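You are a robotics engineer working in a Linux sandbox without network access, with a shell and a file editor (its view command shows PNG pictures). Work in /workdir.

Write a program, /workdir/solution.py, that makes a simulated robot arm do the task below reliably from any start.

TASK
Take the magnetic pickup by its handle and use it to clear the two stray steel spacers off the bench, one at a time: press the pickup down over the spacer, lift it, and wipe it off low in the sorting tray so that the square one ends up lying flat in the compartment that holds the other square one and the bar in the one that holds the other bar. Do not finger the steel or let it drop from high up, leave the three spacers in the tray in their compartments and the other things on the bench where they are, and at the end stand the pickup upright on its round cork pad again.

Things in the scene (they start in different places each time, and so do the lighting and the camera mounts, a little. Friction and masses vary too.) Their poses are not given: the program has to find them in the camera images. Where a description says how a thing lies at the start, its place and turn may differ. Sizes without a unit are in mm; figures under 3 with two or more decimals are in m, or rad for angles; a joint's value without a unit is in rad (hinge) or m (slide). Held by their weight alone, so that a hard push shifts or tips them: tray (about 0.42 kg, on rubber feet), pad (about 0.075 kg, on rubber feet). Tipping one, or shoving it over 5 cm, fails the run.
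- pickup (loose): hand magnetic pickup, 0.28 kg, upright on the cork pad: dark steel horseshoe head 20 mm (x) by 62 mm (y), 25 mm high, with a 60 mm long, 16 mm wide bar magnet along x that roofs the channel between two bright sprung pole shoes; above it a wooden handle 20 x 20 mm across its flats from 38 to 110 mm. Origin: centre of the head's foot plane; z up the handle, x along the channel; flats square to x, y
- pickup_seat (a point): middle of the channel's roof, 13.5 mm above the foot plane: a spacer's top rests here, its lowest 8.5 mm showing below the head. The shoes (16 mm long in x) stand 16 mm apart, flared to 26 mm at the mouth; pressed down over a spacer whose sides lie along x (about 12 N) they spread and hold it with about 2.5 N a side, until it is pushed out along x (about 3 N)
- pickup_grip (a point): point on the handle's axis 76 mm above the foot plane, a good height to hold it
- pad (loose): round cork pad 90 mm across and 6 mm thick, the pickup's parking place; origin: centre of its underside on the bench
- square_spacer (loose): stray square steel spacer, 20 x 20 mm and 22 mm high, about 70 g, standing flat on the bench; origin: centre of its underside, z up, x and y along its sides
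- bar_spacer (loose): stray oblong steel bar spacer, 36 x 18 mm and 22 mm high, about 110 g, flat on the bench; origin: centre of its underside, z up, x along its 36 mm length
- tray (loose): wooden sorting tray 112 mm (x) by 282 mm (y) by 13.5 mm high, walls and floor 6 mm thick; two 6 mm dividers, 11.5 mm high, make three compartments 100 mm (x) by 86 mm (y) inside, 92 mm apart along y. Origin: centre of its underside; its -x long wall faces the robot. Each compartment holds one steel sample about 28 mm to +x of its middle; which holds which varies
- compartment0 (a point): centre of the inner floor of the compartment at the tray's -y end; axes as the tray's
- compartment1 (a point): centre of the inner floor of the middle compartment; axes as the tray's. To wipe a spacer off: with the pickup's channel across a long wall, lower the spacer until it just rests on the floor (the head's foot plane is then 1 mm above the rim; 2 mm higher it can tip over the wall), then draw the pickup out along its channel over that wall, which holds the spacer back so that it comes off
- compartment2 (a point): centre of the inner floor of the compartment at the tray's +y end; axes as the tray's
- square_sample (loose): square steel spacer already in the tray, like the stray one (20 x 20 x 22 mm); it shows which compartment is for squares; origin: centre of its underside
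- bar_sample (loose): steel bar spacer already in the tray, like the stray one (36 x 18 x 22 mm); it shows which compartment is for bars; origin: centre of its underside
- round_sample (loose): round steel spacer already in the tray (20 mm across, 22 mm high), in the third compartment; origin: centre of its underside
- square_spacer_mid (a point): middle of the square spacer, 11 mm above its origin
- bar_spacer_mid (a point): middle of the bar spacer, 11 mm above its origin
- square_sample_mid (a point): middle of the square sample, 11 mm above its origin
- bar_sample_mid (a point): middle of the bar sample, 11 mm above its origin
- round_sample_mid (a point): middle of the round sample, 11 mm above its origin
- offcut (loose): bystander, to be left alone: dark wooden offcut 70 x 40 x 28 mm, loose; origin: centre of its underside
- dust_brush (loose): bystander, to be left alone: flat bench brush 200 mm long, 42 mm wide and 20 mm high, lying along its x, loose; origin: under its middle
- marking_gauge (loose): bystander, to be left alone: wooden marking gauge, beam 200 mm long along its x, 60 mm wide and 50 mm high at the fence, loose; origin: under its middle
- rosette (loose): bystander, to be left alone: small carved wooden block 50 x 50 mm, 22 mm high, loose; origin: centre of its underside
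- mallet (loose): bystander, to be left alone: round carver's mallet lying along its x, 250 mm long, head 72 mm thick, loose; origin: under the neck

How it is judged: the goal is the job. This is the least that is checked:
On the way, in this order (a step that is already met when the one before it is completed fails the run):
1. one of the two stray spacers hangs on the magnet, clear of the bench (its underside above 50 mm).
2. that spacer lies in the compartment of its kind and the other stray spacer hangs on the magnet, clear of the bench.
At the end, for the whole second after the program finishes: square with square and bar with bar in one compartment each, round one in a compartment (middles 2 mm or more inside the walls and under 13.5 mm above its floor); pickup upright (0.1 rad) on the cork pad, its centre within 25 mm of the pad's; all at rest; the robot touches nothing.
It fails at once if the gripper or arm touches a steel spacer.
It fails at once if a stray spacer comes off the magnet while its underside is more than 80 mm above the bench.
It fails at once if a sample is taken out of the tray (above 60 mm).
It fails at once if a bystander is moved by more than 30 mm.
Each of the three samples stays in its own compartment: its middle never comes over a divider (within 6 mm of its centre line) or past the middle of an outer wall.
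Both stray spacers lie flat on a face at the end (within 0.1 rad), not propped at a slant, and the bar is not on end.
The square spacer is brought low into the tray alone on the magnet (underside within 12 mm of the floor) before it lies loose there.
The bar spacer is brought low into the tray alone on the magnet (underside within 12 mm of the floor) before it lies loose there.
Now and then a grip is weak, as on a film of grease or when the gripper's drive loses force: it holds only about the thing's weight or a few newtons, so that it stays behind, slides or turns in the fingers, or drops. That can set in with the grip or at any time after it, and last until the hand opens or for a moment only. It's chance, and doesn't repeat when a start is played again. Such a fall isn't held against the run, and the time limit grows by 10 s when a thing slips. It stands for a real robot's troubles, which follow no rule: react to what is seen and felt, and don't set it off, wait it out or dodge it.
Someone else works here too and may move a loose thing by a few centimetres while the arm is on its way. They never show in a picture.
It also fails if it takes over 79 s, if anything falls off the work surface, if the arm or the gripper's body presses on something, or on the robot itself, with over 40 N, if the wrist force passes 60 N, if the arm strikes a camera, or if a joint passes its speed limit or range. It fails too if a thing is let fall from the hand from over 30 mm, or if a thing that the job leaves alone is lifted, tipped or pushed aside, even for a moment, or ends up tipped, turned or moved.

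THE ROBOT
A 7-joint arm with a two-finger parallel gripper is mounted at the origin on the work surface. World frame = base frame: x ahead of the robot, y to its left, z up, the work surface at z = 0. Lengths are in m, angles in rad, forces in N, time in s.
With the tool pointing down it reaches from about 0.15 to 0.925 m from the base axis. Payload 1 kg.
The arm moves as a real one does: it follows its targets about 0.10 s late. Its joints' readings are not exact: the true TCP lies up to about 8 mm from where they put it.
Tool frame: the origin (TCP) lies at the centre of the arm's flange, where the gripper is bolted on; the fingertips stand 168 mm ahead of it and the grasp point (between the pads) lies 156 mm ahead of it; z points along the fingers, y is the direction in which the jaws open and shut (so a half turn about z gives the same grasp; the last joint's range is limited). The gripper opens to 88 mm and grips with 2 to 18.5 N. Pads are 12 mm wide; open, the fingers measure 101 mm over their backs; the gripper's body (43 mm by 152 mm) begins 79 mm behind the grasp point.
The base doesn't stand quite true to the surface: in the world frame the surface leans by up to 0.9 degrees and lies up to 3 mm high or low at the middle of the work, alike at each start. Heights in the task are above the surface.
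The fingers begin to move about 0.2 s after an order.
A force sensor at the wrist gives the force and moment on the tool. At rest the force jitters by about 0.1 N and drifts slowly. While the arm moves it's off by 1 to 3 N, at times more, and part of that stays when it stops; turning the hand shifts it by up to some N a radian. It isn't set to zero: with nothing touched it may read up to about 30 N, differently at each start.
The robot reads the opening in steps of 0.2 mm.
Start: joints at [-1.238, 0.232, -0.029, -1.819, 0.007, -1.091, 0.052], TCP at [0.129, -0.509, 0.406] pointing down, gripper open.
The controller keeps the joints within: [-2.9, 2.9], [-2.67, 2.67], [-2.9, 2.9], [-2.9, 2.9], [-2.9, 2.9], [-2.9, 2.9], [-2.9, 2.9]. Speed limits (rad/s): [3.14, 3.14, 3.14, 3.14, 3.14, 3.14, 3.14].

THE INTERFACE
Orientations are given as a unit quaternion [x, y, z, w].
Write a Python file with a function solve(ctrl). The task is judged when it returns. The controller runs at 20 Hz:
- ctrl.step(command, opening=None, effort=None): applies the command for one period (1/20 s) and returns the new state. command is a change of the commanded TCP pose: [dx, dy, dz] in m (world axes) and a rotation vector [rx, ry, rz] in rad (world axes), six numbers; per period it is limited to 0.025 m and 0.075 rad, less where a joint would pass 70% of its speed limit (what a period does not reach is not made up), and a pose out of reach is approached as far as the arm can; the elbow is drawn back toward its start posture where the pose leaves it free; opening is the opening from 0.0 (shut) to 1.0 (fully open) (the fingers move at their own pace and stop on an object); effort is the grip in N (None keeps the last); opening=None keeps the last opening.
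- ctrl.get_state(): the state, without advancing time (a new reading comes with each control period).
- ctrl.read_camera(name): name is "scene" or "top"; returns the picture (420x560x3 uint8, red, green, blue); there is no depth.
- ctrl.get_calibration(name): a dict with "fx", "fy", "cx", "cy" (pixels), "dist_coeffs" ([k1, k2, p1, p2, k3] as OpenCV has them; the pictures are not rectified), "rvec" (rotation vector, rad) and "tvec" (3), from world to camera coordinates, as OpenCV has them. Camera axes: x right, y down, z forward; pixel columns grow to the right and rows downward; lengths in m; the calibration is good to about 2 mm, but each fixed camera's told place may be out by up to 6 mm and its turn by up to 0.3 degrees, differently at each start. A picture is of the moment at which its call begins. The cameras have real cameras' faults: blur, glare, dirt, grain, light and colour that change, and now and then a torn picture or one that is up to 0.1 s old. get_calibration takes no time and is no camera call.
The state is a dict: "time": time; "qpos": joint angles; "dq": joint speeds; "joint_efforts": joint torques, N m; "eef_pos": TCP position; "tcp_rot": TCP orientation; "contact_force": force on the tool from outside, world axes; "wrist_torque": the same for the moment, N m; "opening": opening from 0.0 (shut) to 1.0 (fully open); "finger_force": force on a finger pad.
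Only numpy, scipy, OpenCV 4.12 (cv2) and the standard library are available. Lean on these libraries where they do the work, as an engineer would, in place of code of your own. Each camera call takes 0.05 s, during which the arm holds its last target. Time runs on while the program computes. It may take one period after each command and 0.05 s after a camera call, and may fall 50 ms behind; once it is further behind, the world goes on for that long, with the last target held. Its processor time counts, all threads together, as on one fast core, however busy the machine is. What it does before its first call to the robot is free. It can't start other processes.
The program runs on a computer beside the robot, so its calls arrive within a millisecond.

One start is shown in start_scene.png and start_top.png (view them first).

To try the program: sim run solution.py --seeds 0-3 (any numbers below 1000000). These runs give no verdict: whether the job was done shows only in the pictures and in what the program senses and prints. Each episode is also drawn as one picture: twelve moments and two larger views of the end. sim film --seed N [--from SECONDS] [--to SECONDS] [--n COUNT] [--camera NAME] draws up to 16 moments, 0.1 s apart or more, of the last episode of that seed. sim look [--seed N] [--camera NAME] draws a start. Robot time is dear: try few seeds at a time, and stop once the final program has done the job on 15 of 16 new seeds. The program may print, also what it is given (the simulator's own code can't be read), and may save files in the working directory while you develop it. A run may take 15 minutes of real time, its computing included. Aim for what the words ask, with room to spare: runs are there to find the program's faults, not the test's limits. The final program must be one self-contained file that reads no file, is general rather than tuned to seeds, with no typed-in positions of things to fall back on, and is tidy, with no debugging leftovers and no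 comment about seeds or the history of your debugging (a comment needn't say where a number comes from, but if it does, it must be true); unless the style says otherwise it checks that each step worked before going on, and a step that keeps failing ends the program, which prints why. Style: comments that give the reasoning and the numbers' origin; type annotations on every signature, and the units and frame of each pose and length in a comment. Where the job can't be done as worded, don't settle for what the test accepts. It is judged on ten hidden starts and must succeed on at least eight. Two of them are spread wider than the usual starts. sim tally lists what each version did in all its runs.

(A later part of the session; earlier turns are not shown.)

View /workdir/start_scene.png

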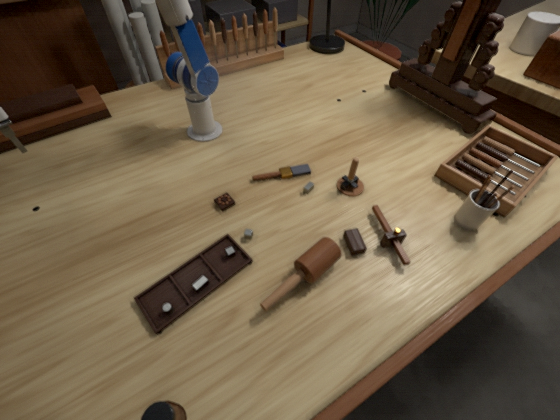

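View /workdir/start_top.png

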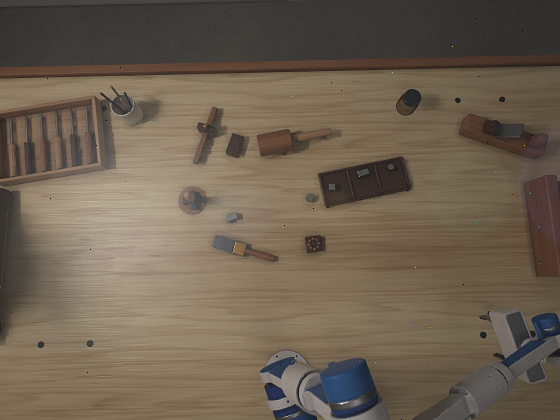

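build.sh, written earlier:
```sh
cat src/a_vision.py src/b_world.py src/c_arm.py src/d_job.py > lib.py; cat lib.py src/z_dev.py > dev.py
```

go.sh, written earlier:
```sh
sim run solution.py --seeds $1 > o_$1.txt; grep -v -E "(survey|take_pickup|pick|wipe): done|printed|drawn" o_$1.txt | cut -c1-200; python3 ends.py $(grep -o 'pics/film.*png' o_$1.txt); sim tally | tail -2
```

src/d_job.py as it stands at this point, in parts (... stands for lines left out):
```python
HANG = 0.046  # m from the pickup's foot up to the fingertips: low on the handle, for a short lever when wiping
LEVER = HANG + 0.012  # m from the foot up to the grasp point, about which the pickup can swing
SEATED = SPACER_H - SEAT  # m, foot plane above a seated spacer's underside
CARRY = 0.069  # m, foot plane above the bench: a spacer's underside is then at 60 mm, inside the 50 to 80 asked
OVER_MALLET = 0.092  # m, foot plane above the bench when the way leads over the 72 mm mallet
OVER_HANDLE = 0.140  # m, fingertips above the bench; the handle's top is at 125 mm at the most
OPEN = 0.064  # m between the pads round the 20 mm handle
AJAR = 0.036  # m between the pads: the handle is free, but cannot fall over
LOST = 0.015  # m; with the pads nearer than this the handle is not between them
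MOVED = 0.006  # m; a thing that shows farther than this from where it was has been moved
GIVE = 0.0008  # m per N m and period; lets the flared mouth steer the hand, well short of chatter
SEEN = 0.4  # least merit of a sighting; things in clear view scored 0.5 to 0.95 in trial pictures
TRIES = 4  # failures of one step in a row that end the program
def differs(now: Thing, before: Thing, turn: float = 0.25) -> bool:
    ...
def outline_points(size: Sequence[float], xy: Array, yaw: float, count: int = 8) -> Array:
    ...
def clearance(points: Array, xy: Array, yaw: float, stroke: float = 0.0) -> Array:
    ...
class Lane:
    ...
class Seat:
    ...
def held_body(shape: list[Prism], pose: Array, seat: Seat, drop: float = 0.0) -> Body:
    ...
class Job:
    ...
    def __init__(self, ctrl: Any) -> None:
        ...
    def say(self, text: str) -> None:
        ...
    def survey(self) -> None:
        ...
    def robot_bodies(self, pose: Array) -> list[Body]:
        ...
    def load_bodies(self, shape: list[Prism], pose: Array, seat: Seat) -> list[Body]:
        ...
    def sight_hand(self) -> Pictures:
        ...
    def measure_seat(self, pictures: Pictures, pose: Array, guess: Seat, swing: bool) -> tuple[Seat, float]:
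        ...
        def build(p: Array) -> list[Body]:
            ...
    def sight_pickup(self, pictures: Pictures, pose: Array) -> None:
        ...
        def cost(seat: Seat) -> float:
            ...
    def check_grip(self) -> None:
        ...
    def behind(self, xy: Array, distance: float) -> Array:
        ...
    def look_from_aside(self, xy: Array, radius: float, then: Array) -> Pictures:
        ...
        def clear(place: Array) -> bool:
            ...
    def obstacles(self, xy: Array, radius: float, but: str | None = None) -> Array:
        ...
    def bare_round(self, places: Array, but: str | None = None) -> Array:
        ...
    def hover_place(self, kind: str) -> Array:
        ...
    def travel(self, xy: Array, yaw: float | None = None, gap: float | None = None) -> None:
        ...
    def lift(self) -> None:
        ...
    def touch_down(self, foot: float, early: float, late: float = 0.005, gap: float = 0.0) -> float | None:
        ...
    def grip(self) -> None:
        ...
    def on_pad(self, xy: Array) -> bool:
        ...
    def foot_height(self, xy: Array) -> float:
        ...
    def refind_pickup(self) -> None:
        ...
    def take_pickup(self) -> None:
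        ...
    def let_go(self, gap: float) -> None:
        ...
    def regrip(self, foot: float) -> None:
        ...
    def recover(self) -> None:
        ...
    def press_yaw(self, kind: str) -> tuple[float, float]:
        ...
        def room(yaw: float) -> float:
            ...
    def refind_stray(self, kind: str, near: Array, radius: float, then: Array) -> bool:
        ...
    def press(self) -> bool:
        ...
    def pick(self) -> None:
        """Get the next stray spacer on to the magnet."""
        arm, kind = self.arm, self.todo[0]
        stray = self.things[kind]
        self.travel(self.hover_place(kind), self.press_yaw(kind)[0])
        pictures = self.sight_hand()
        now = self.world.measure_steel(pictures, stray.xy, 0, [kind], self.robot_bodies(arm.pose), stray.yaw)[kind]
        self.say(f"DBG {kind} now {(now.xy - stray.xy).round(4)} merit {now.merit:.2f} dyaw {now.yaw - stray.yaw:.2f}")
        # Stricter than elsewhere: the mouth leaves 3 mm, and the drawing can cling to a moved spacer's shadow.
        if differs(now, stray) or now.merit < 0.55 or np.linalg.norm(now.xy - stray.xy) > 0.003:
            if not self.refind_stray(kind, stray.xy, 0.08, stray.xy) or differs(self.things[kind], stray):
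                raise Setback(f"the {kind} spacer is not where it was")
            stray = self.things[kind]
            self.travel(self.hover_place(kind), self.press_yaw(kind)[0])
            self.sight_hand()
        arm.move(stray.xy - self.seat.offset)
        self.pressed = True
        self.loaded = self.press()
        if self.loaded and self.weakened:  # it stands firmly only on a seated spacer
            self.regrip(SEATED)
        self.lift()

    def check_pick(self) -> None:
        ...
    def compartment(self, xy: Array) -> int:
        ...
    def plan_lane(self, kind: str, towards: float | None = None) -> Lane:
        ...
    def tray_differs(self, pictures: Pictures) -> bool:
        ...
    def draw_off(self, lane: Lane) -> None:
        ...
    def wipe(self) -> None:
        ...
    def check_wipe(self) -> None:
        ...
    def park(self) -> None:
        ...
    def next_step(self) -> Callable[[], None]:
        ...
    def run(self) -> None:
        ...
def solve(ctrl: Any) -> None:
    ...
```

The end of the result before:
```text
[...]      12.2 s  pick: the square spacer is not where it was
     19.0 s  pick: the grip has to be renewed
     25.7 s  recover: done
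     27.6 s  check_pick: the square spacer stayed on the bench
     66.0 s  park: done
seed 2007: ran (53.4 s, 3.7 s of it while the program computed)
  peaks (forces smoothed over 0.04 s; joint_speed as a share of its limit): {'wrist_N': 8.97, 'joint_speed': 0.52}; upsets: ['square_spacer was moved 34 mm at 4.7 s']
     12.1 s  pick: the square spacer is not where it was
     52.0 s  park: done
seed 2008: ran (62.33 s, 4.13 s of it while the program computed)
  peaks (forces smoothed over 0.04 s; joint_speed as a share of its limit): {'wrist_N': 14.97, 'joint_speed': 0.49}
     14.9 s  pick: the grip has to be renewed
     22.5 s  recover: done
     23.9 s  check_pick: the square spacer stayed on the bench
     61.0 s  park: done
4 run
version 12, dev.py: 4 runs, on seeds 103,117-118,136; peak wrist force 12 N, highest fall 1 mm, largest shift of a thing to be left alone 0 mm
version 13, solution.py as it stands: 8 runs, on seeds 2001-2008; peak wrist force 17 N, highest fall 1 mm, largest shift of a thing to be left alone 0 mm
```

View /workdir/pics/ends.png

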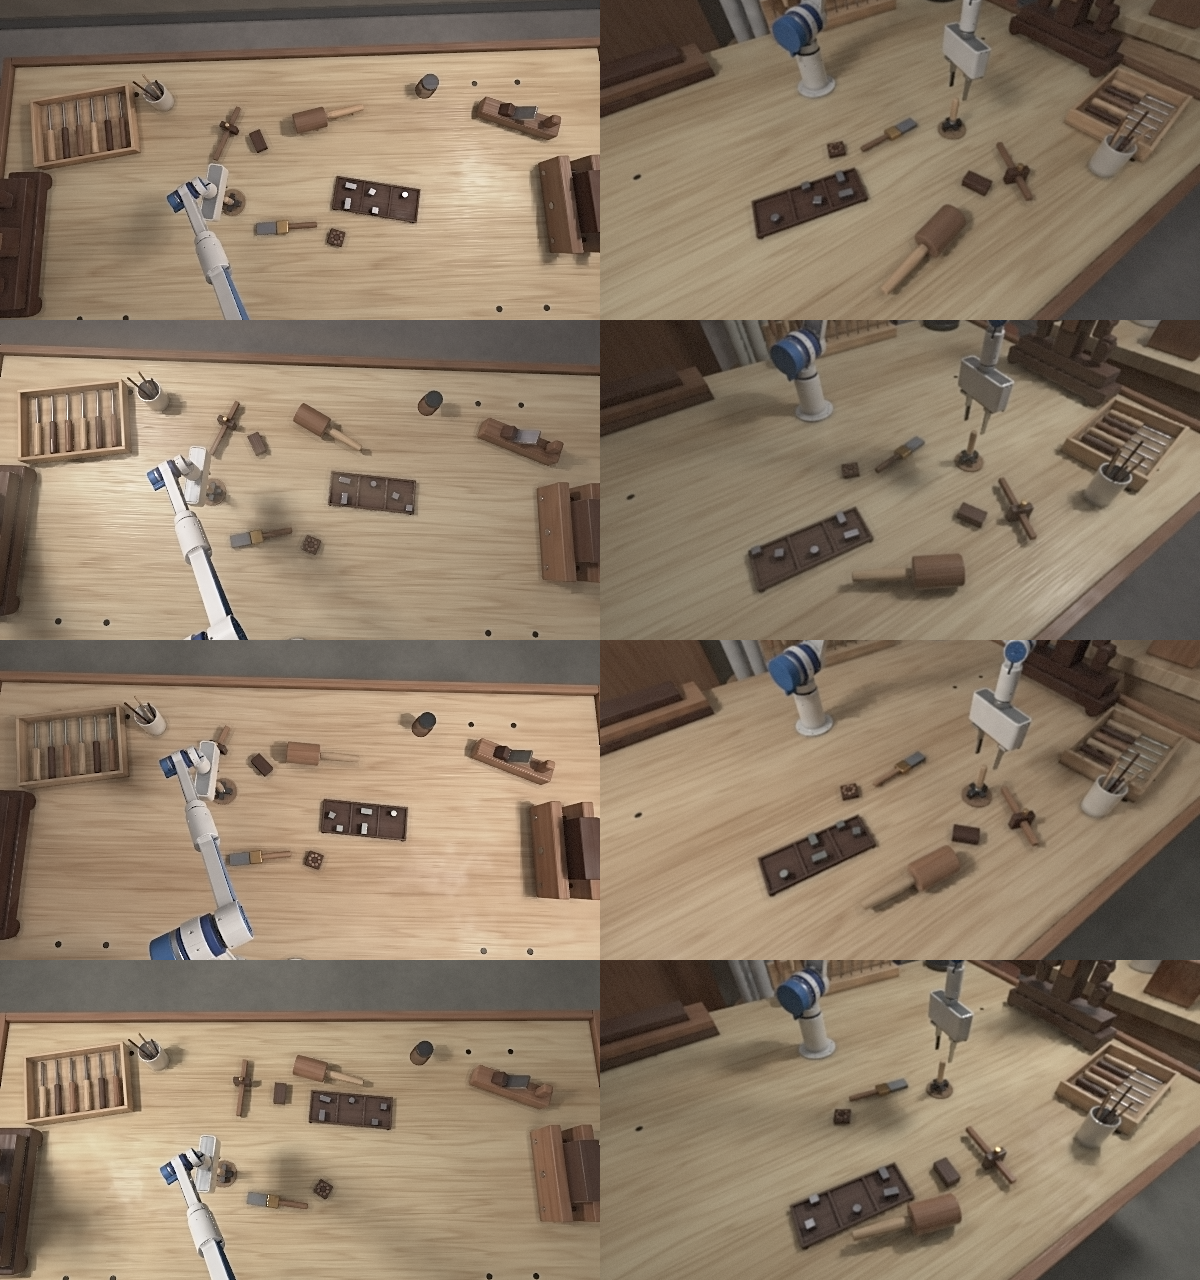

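```bash
cd /workdir; a=$(sim film --seed 2006 --from 14.2 --to 19.2 --n 8 --camera scene | grep -o '/work.*png'); b=$(sim film --seed 2008 --from 11 --to 15.2 --n 8 --camera scene| grep -o '/work.*png'); python3 - $a $b <<'E'
import cv2,sys,numpy as np
I=[cv2.imread(f) for f in sys.argv[1:]];print([i.shape for i in I]);cv2.imwrite('pics/v.png',np.vstack(I))
E
grep -A8 -E "^seed 200[68]: ran" o_2005-2008.txt | cut -c1-90
```

View /workdir/pics/v.png

```text
[(900, 1200, 3), (900, 1200, 3)]
seed 2006: ran (67.38 s, 4.93 s of it while the program computed)
  peaks (forces smoothed over 0.04 s; joint_speed as a share of its limit): {'wrist_N': 17
  printed:
      0.6 s  survey: done
      9.3 s  take_pickup: done
     12.2 s  pick: the square spacer is not where it was
     19.0 s  pick: the grip has to be renewed
     25.7 s  recover: done
     27.6 s  check_pick: the square spacer stayed on the bench
--
seed 2008: ran (62.33 s, 4.13 s of it while the program computed)
  peaks (forces smoothed over 0.04 s; joint_speed as a share of its limit): {'wrist_N': 14
  printed:
      0.6 s  survey: done
      9.1 s  take_pickup: done
     14.9 s  pick: the grip has to be renewed
     22.5 s  recover: done
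     23.9 s  check_pick: the square spacer stayed on the bench
     29.6 s  pick: done
```

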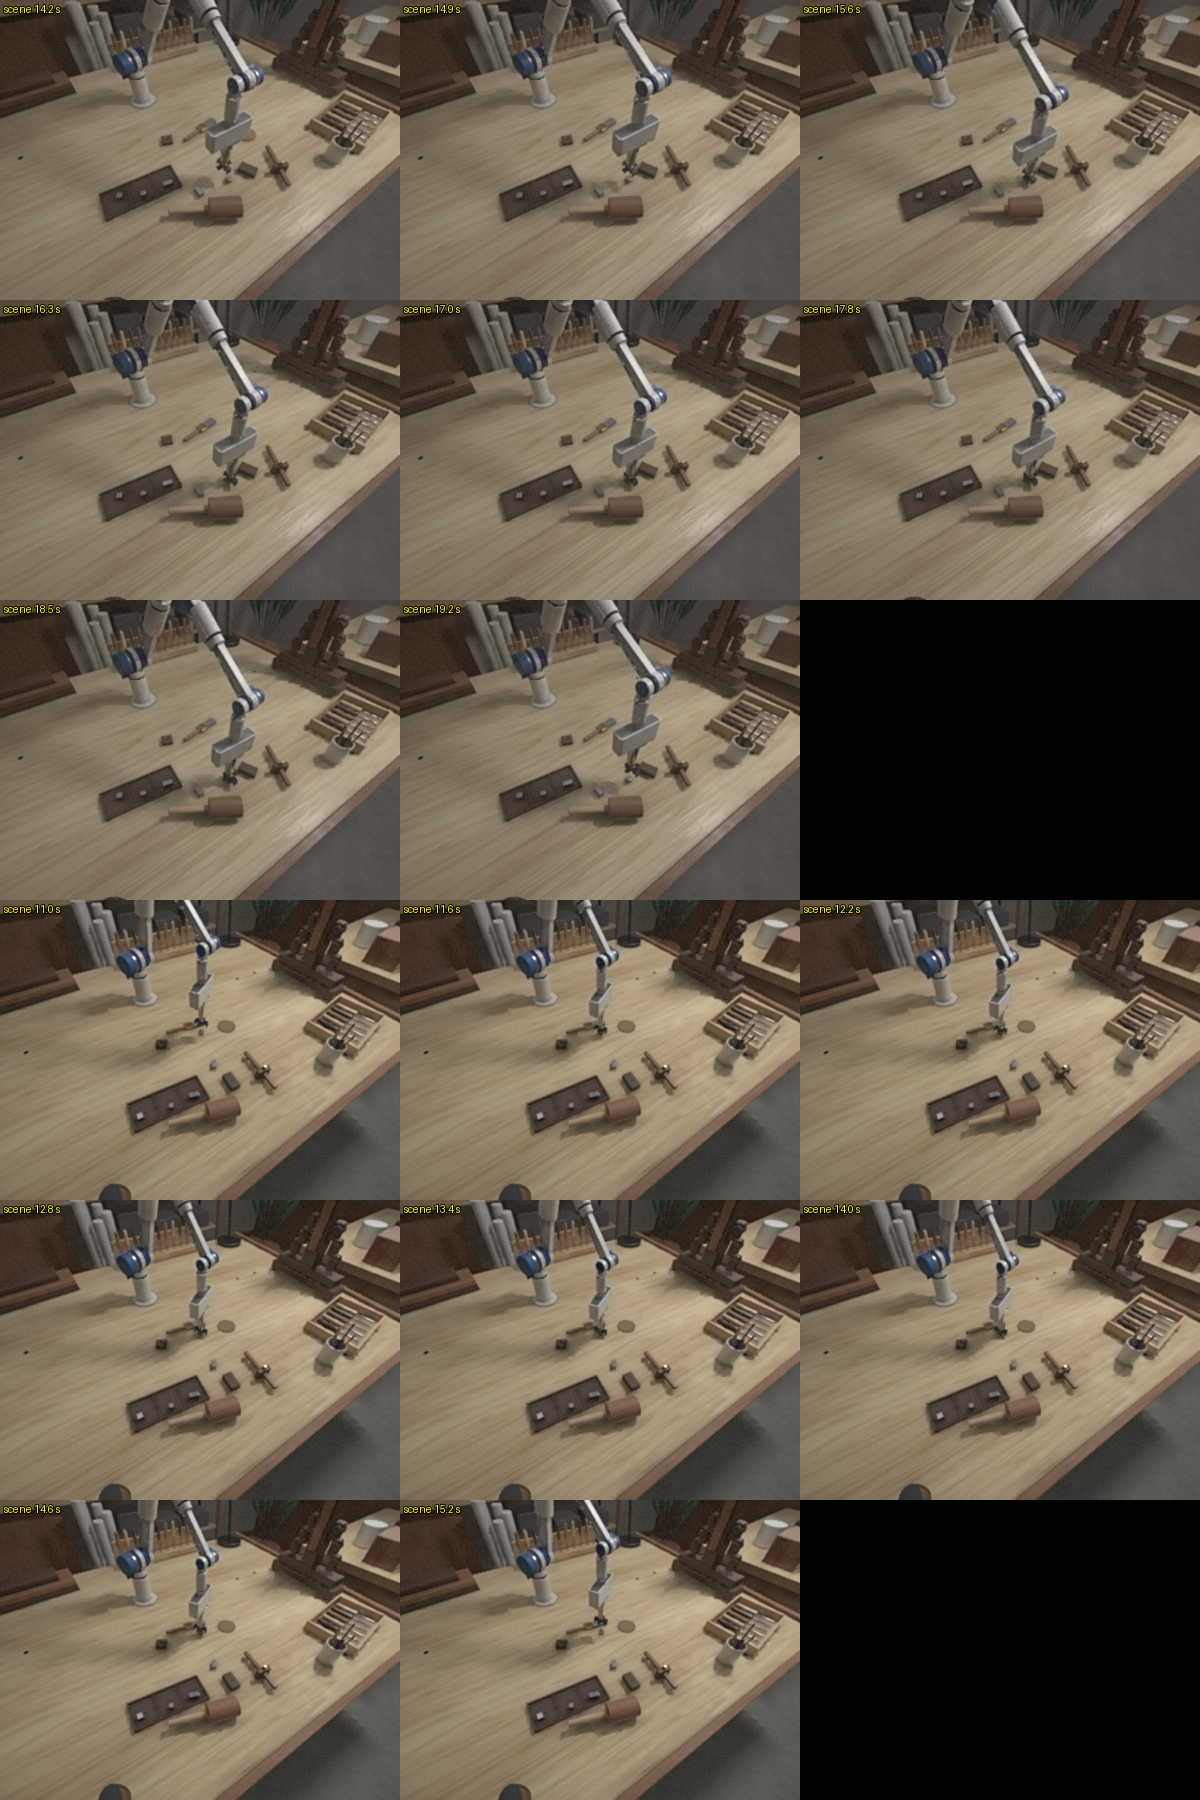

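```bash
cd /workdir; sim run dev.py --seeds 2006,2008 > out.txt; grep -v -E "hand shift|DBG tray now|sample|Lane|(check_|wipe).*: done" out.txt | sed 's/array//g; s/np.float64//g; s/sights=.*merit/merit/' | cut -c1-160
```

```text
seed 2006: ran (53.38 s, 3.88 s of it while the program computed)
  peaks (forces smoothed over 0.04 s; joint_speed as a share of its limit): {'wrist_N': 9.62, 'joint_speed': 0.5}; upsets: ['square_spacer was moved 24 mm at 9.
  printed:
    tag 29140
      0.6 s  DBG tray [ 0.5415 -0.2328] -5 merit 0.85
      0.6 s  DBG pickup [0.5336 0.2967] 144 merit 0.80
      0.6 s  DBG pad [0.5285 0.2915] 0 merit 0.80
      0.6 s  DBG bar [ 0.6657 -0.0587] 3 merit 0.73
      0.6 s  DBG square [0.6692 0.0456] 91 merit 0.74
      0.6 s  survey: done
      6.3 s  DBG pickup now [-0.0006 -0.0004] merit 0.84 dyaw 0.02
      9.4 s  DBG seat [ 1.6 -0. ] merit 0.69
      9.4 s  take_pickup: done
     10.8 s  DBG seat [-0.5  1.7] merit 0.88
     10.8 s  DBG square now [0.0141 0.0085] merit 0.65 dyaw -0.07
     12.3 s  DBG refind square [(([0.01570818, 0.01790037]), 0.7447354725869317)]
     12.3 s  pick: the square spacer is not where it was
     14.5 s  DBG seat [1.1 2.8] merit 0.82
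     14.5 s  DBG square now [ 0.0005 -0.0002] merit 0.76 dyaw 0.10
     17.7 s  DBG press 0.0004 True True 12.0
     18.9 s  DBG seat [0.5 3.6] merit 0.87
     18.9 s  pick: done
     20.4 s  DBG refind square []
     22.6 s  DBG seat [0.7 4.3] merit 0.82
     25.6 s  DBG floor 0.00044759668454813495
     28.6 s  DBG seat [0.6 3.9] merit 0.82
     30.4 s  DBG left [-0.0004  0.0015] merit 0.77 dyaw 0.006
     31.4 s  DBG seat [-0.6  2. ] merit 0.84
     31.4 s  DBG bar now [ 0.     -0.0001] merit 0.82 dyaw -0.00
     34.6 s  DBG press 0.0004 True True 11.5
     35.8 s  DBG seat [-0.5  2.4] merit 0.81
     35.8 s  pick: done
     37.2 s  DBG refind bar []
     38.3 s  DBG seat [1.1 1.6] merit 0.84
     41.3 s  DBG floor 0.0006008140800113498
     44.8 s  DBG seat [0.3 2.4] merit 0.84
     46.2 s  DBG left [0.0003 0.0017] merit 0.85 dyaw -0.029
     47.8 s  DBG seat [2.2 0.3] merit 0.79
     47.8 s  DBG pad now [-0.0012  0.0006] merit 0.86
     50.6 s  DBG pad 0.0006114243498604802
     52.0 s  DBG parked [-0.003  -0.0018] merit 0.82
     52.0 s  park: done
seed 2008: ran (47.67 s, 3.22 s of it while the program computed)
  peaks (forces smoothed over 0.04 s; joint_speed as a share of its limit): {'wrist_N': 14.8, 'joint_speed': 0.48}
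  printed:
    tag 30969
      0.6 s  DBG tray [ 0.6501 -0.1769] -6 merit 0.79
      0.6 s  DBG pickup [0.4292 0.2554] 144 merit 0.81
      0.6 s  DBG pad [0.4342 0.2535] 0 merit 0.81
      0.6 s  DBG bar [0.6018 0.0592] 148 merit 0.70
      0.6 s  DBG square [0.4132 0.1167] 33 merit 0.64
      0.6 s  survey: done
      6.0 s  DBG pickup now [-0.0003  0.0009] merit 0.85 dyaw -0.02
      8.9 s  DBG seat [-0.4 -1.3] merit 0.74
      8.9 s  take_pickup: done
     10.2 s  DBG seat [2.9 1.9] merit 0.80
     10.2 s  DBG square now [ 0.0001 -0.0003] merit 0.62 dyaw 0.17
     13.3 s  DBG press -0.0000 True True 17.2
     14.6 s  DBG seat [2.8 2.3] merit 0.73
     14.6 s  pick: done
     16.1 s  DBG refind square []
     17.6 s  DBG seat [-4.1  1.1] merit 0.68
     20.6 s  DBG floor 0.0005867444868212293
     23.6 s  DBG seat [-2.3  0.4] merit 0.70
     25.2 s  DBG left [0.0022 0.0014] merit 0.82 dyaw -0.025
     26.3 s  DBG seat [-1.4 -0.1] merit 0.79
     26.3 s  DBG bar now [-0.0004  0.0006] merit 0.63 dyaw -0.02
     29.4 s  DBG press 0.0003 True True 11.8
     30.7 s  DBG seat [-0.  -1.3] merit 0.81
     30.7 s  pick: done
     32.0 s  DBG refind bar []
     32.9 s  DBG seat [-1.9 -0.1] merit 0.78
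     35.9 s  DBG floor 0.0006864210419450512
     39.4 s  DBG seat [-0.9 -0. ] merit 0.78
     40.8 s  DBG left [0.0022 0.001 ] merit 0.83 dyaw -0.018
     42.2 s  DBG seat [ 2.1 -0.4] merit 0.79
     42.2 s  DBG pad now [-0.0017  0.0002] merit 0.76
     44.9 s  DBG pad 0.000577311248274405
     46.3 s  DBG parked [-0.0028 -0.0008] merit 0.83
     46.3 s  park: done
seed 2006 drawn, picture: /workdir/pics/film_44_2006.png
seed 2008 drawn, picture: /workdir/pics/film_44_2008.png
2 run
```

```bash
cd /workdir; sh go.sh 2009-2012
```

View /workdir/pics/ends.png

```text
seed 2009: ran (51.84 s, 7.19 s of it while the program computed)
  peaks (forces smoothed over 0.04 s; joint_speed as a share of its limit): {'wrist_N': 10.57, 'joint_speed': 0.25}; upsets: ['square_spacer was moved 31 mm at 4.2 s']
     12.3 s  pick: the square spacer is not where it was
     19.6 s  pick: the pickup has slid 7 mm and swung -20 degrees
     26.5 s  recover: the pickup has slid 15 mm and swung -1 degrees
     35.2 s  recover: the pickup has slid 16 mm and swung -1 degrees
     42.4 s  recover: the pickup has slid 8 mm and swung -1 degrees
     50.1 s  recover: the pickup has slid 16 mm and swung 0 degrees
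     50.1 s  giving up: recover failed 4 times
seed 2010: ran (50.95 s, 4.0 s of it while the program computed)
  peaks (forces smoothed over 0.04 s; joint_speed as a share of its limit): {'wrist_N': 11.46, 'joint_speed': 0.3}
     49.6 s  park: done
seed 2011: ran (53.58 s, 3.93 s of it while the program computed)
  peaks (forces smoothed over 0.04 s; joint_speed as a share of its limit): {'wrist_N': 9.21, 'joint_speed': 0.45}; upsets: ['square_spacer was moved 30 mm at 4.8 s']
     12.4 s  pick: the square spacer is not where it was
     52.2 s  park: done
seed 2012: ran (52.61 s, 3.96 s of it while the program computed)
  peaks (forces smoothed over 0.04 s; joint_speed as a share of its limit): {'wrist_N': 10.92, 'joint_speed': 0.42}
     51.3 s  park: done
4 run
version 13, solution.py as it stands: 12 runs, on seeds 2001-2012; peak wrist force 17 N, highest fall 2 mm, largest shift of a thing to be left alone 4 mm
version 14, dev.py: 2 runs, on seeds 2006,2008; peak wrist force 15 N, highest fall 1 mm, largest shift of a thing to be left alone 0 mm
```

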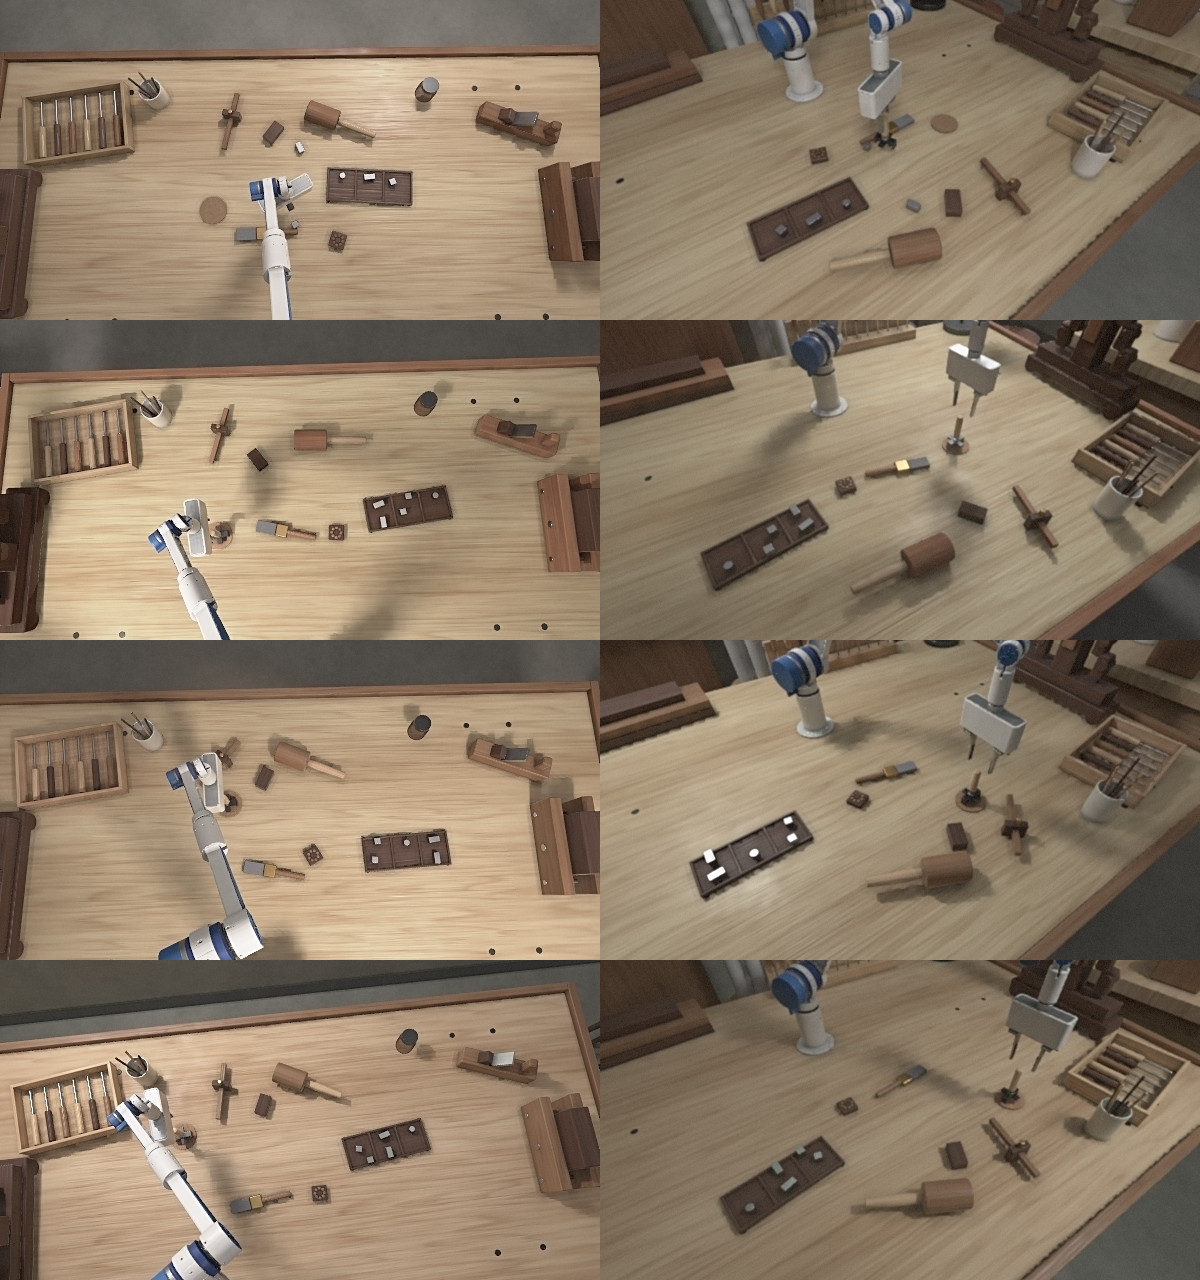

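```bash
cd /workdir; sed -i 's/^        arm.move(stray.xy - self.seat.offset)$/        self.say(f"DBG yaw, room {self.press_yaw(kind)} {stray.xy}")\n&/' src/d_job.py; sh build.sh; sim run dev.py --seeds 2009 > out.txt; grep -v -E "hand shift|DBG tray now|sample|Lane" out.txt | sed 's/array//g; s/np.float64//g; s/sights=.*merit/merit/' | cut -c1-160 | head -50; tag=$(grep -o 'tag [0-9]*' out.txt | cut -c5-); python3 pl.py $tag 13 28
```

View /workdir/pics/cr.png

View /workdir/pics/pl.png

```text
seed 2009: ran (74.45 s, 6.4 s of it while the program computed)
  peaks (forces smoothed over 0.04 s; joint_speed as a share of its limit): {'wrist_N': 11.01, 'joint_speed': 0.49}; upsets: ['square_spacer was moved 31 mm at 
  printed:
    tag 29010
      0.6 s  DBG tray [ 0.513  -0.2131] -3 merit 0.81
      0.6 s  DBG pickup [0.4449 0.2964] -19 merit 0.85
      0.6 s  DBG pad [0.442  0.3001] 0 merit 0.85
      0.6 s  DBG bar [0.6469 0.0148] 23 merit 0.87
      0.6 s  DBG square [0.4245 0.0259] 28 merit 0.81
      0.6 s  survey: done
      6.0 s  DBG pickup now [0.0002 0.0001] merit 0.86 dyaw 0.01
      8.7 s  take_pickup: the grip has to be renewed
     10.9 s  recover: done
     12.9 s  DBG pickup now [ 0.0003 -0.0003] merit 0.88 dyaw 0.01
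     15.8 s  DBG seat [ 3.  -0.3] merit 0.82
     15.8 s  take_pickup: done
     17.3 s  DBG seat [3.8 4.1] merit 0.84
     17.3 s  DBG wide Seat(offset=([-0.00400188,  0.00243026]), tilt=(-0.03878025705817898), slide=(0.008000000000000007)) gain 0.02
     17.3 s  DBG square now [-0.0306  0.0084] merit 0.81 dyaw -0.29
     19.0 s  DBG refind square [(([-0.0293559,  0.0088417]), 0.6813871421388494)]
     19.0 s  pick: the square spacer is not where it was
     20.2 s  DBG seat [4.6 3.7] merit 0.84
     20.2 s  DBG wide Seat(offset=([-0.00383535,  0.00183984]), tilt=(-0.03582555719545953), slide=(0.008000000000000007)) gain 0.02
     20.2 s  DBG square now [-0.0003 -0.0001] merit 0.70 dyaw 0.01
     20.2 s  DBG yaw, room ((2.0650740660703626), 0.0014624720856781168) [0.40181333 0.02696851]
     23.6 s  DBG press 0.0024 False False 12.1
     24.4 s  pick: the grip has to be renewed
     24.8 s  DBG seat [ 3.9 -1.7] merit 0.69
     30.5 s  DBG seat [ 3.2 -2.2] merit 0.82
     30.5 s  recover: done
     31.9 s  DBG refind square [(([-0.00576484, -0.00176637]), 0.6735935187091012)]
     31.9 s  check_pick: the square spacer stayed on the bench
     33.2 s  DBG seat [ 4.8 -2.5] merit 0.81
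     33.2 s  DBG square now [-0.0006  0.0001] merit 0.71 dyaw 0.01
     33.2 s  DBG yaw, room ((2.0943951023931953), -0.0018576987389724194) [0.39681109 0.02470996]
     36.6 s  DBG press 0.0001 True True 10.7
     37.8 s  DBG seat [ 3.3 -7.7] merit 0.63
     37.8 s  DBG wide Seat(offset=([-0.00703089, -0.008952  ]), tilt=(-0.13783893704511352), slide=(-0.0006512774797095486)) gain 0.06
     37.8 s  pick: done
     39.6 s  DBG refind square []
     39.6 s  check_pick: done
     41.3 s  DBG seat [ 1.8 -7.1] merit 0.76
     41.3 s  DBG wide Seat(offset=([ 0.00175372, -0.01032037]), tilt=(-0.11493915500793736), slide=(-0.0006512774797095486)) gain 0.04
     44.8 s  DBG floor 0.0006692694373036517
     49.2 s  DBG seat [ 2.7 -3.2] merit 0.84
     49.2 s  wipe: done
     51.0 s  DBG left [-0.0001 -0.004 ] merit 0.84 dyaw -0.001
     51.0 s  check_wipe: done
     52.0 s  DBG seat [ 0.2 -5.3] merit 0.90
     52.0 s  DBG bar now [ 0.0002 -0.0003] merit 0.95 dyaw 0.02
```

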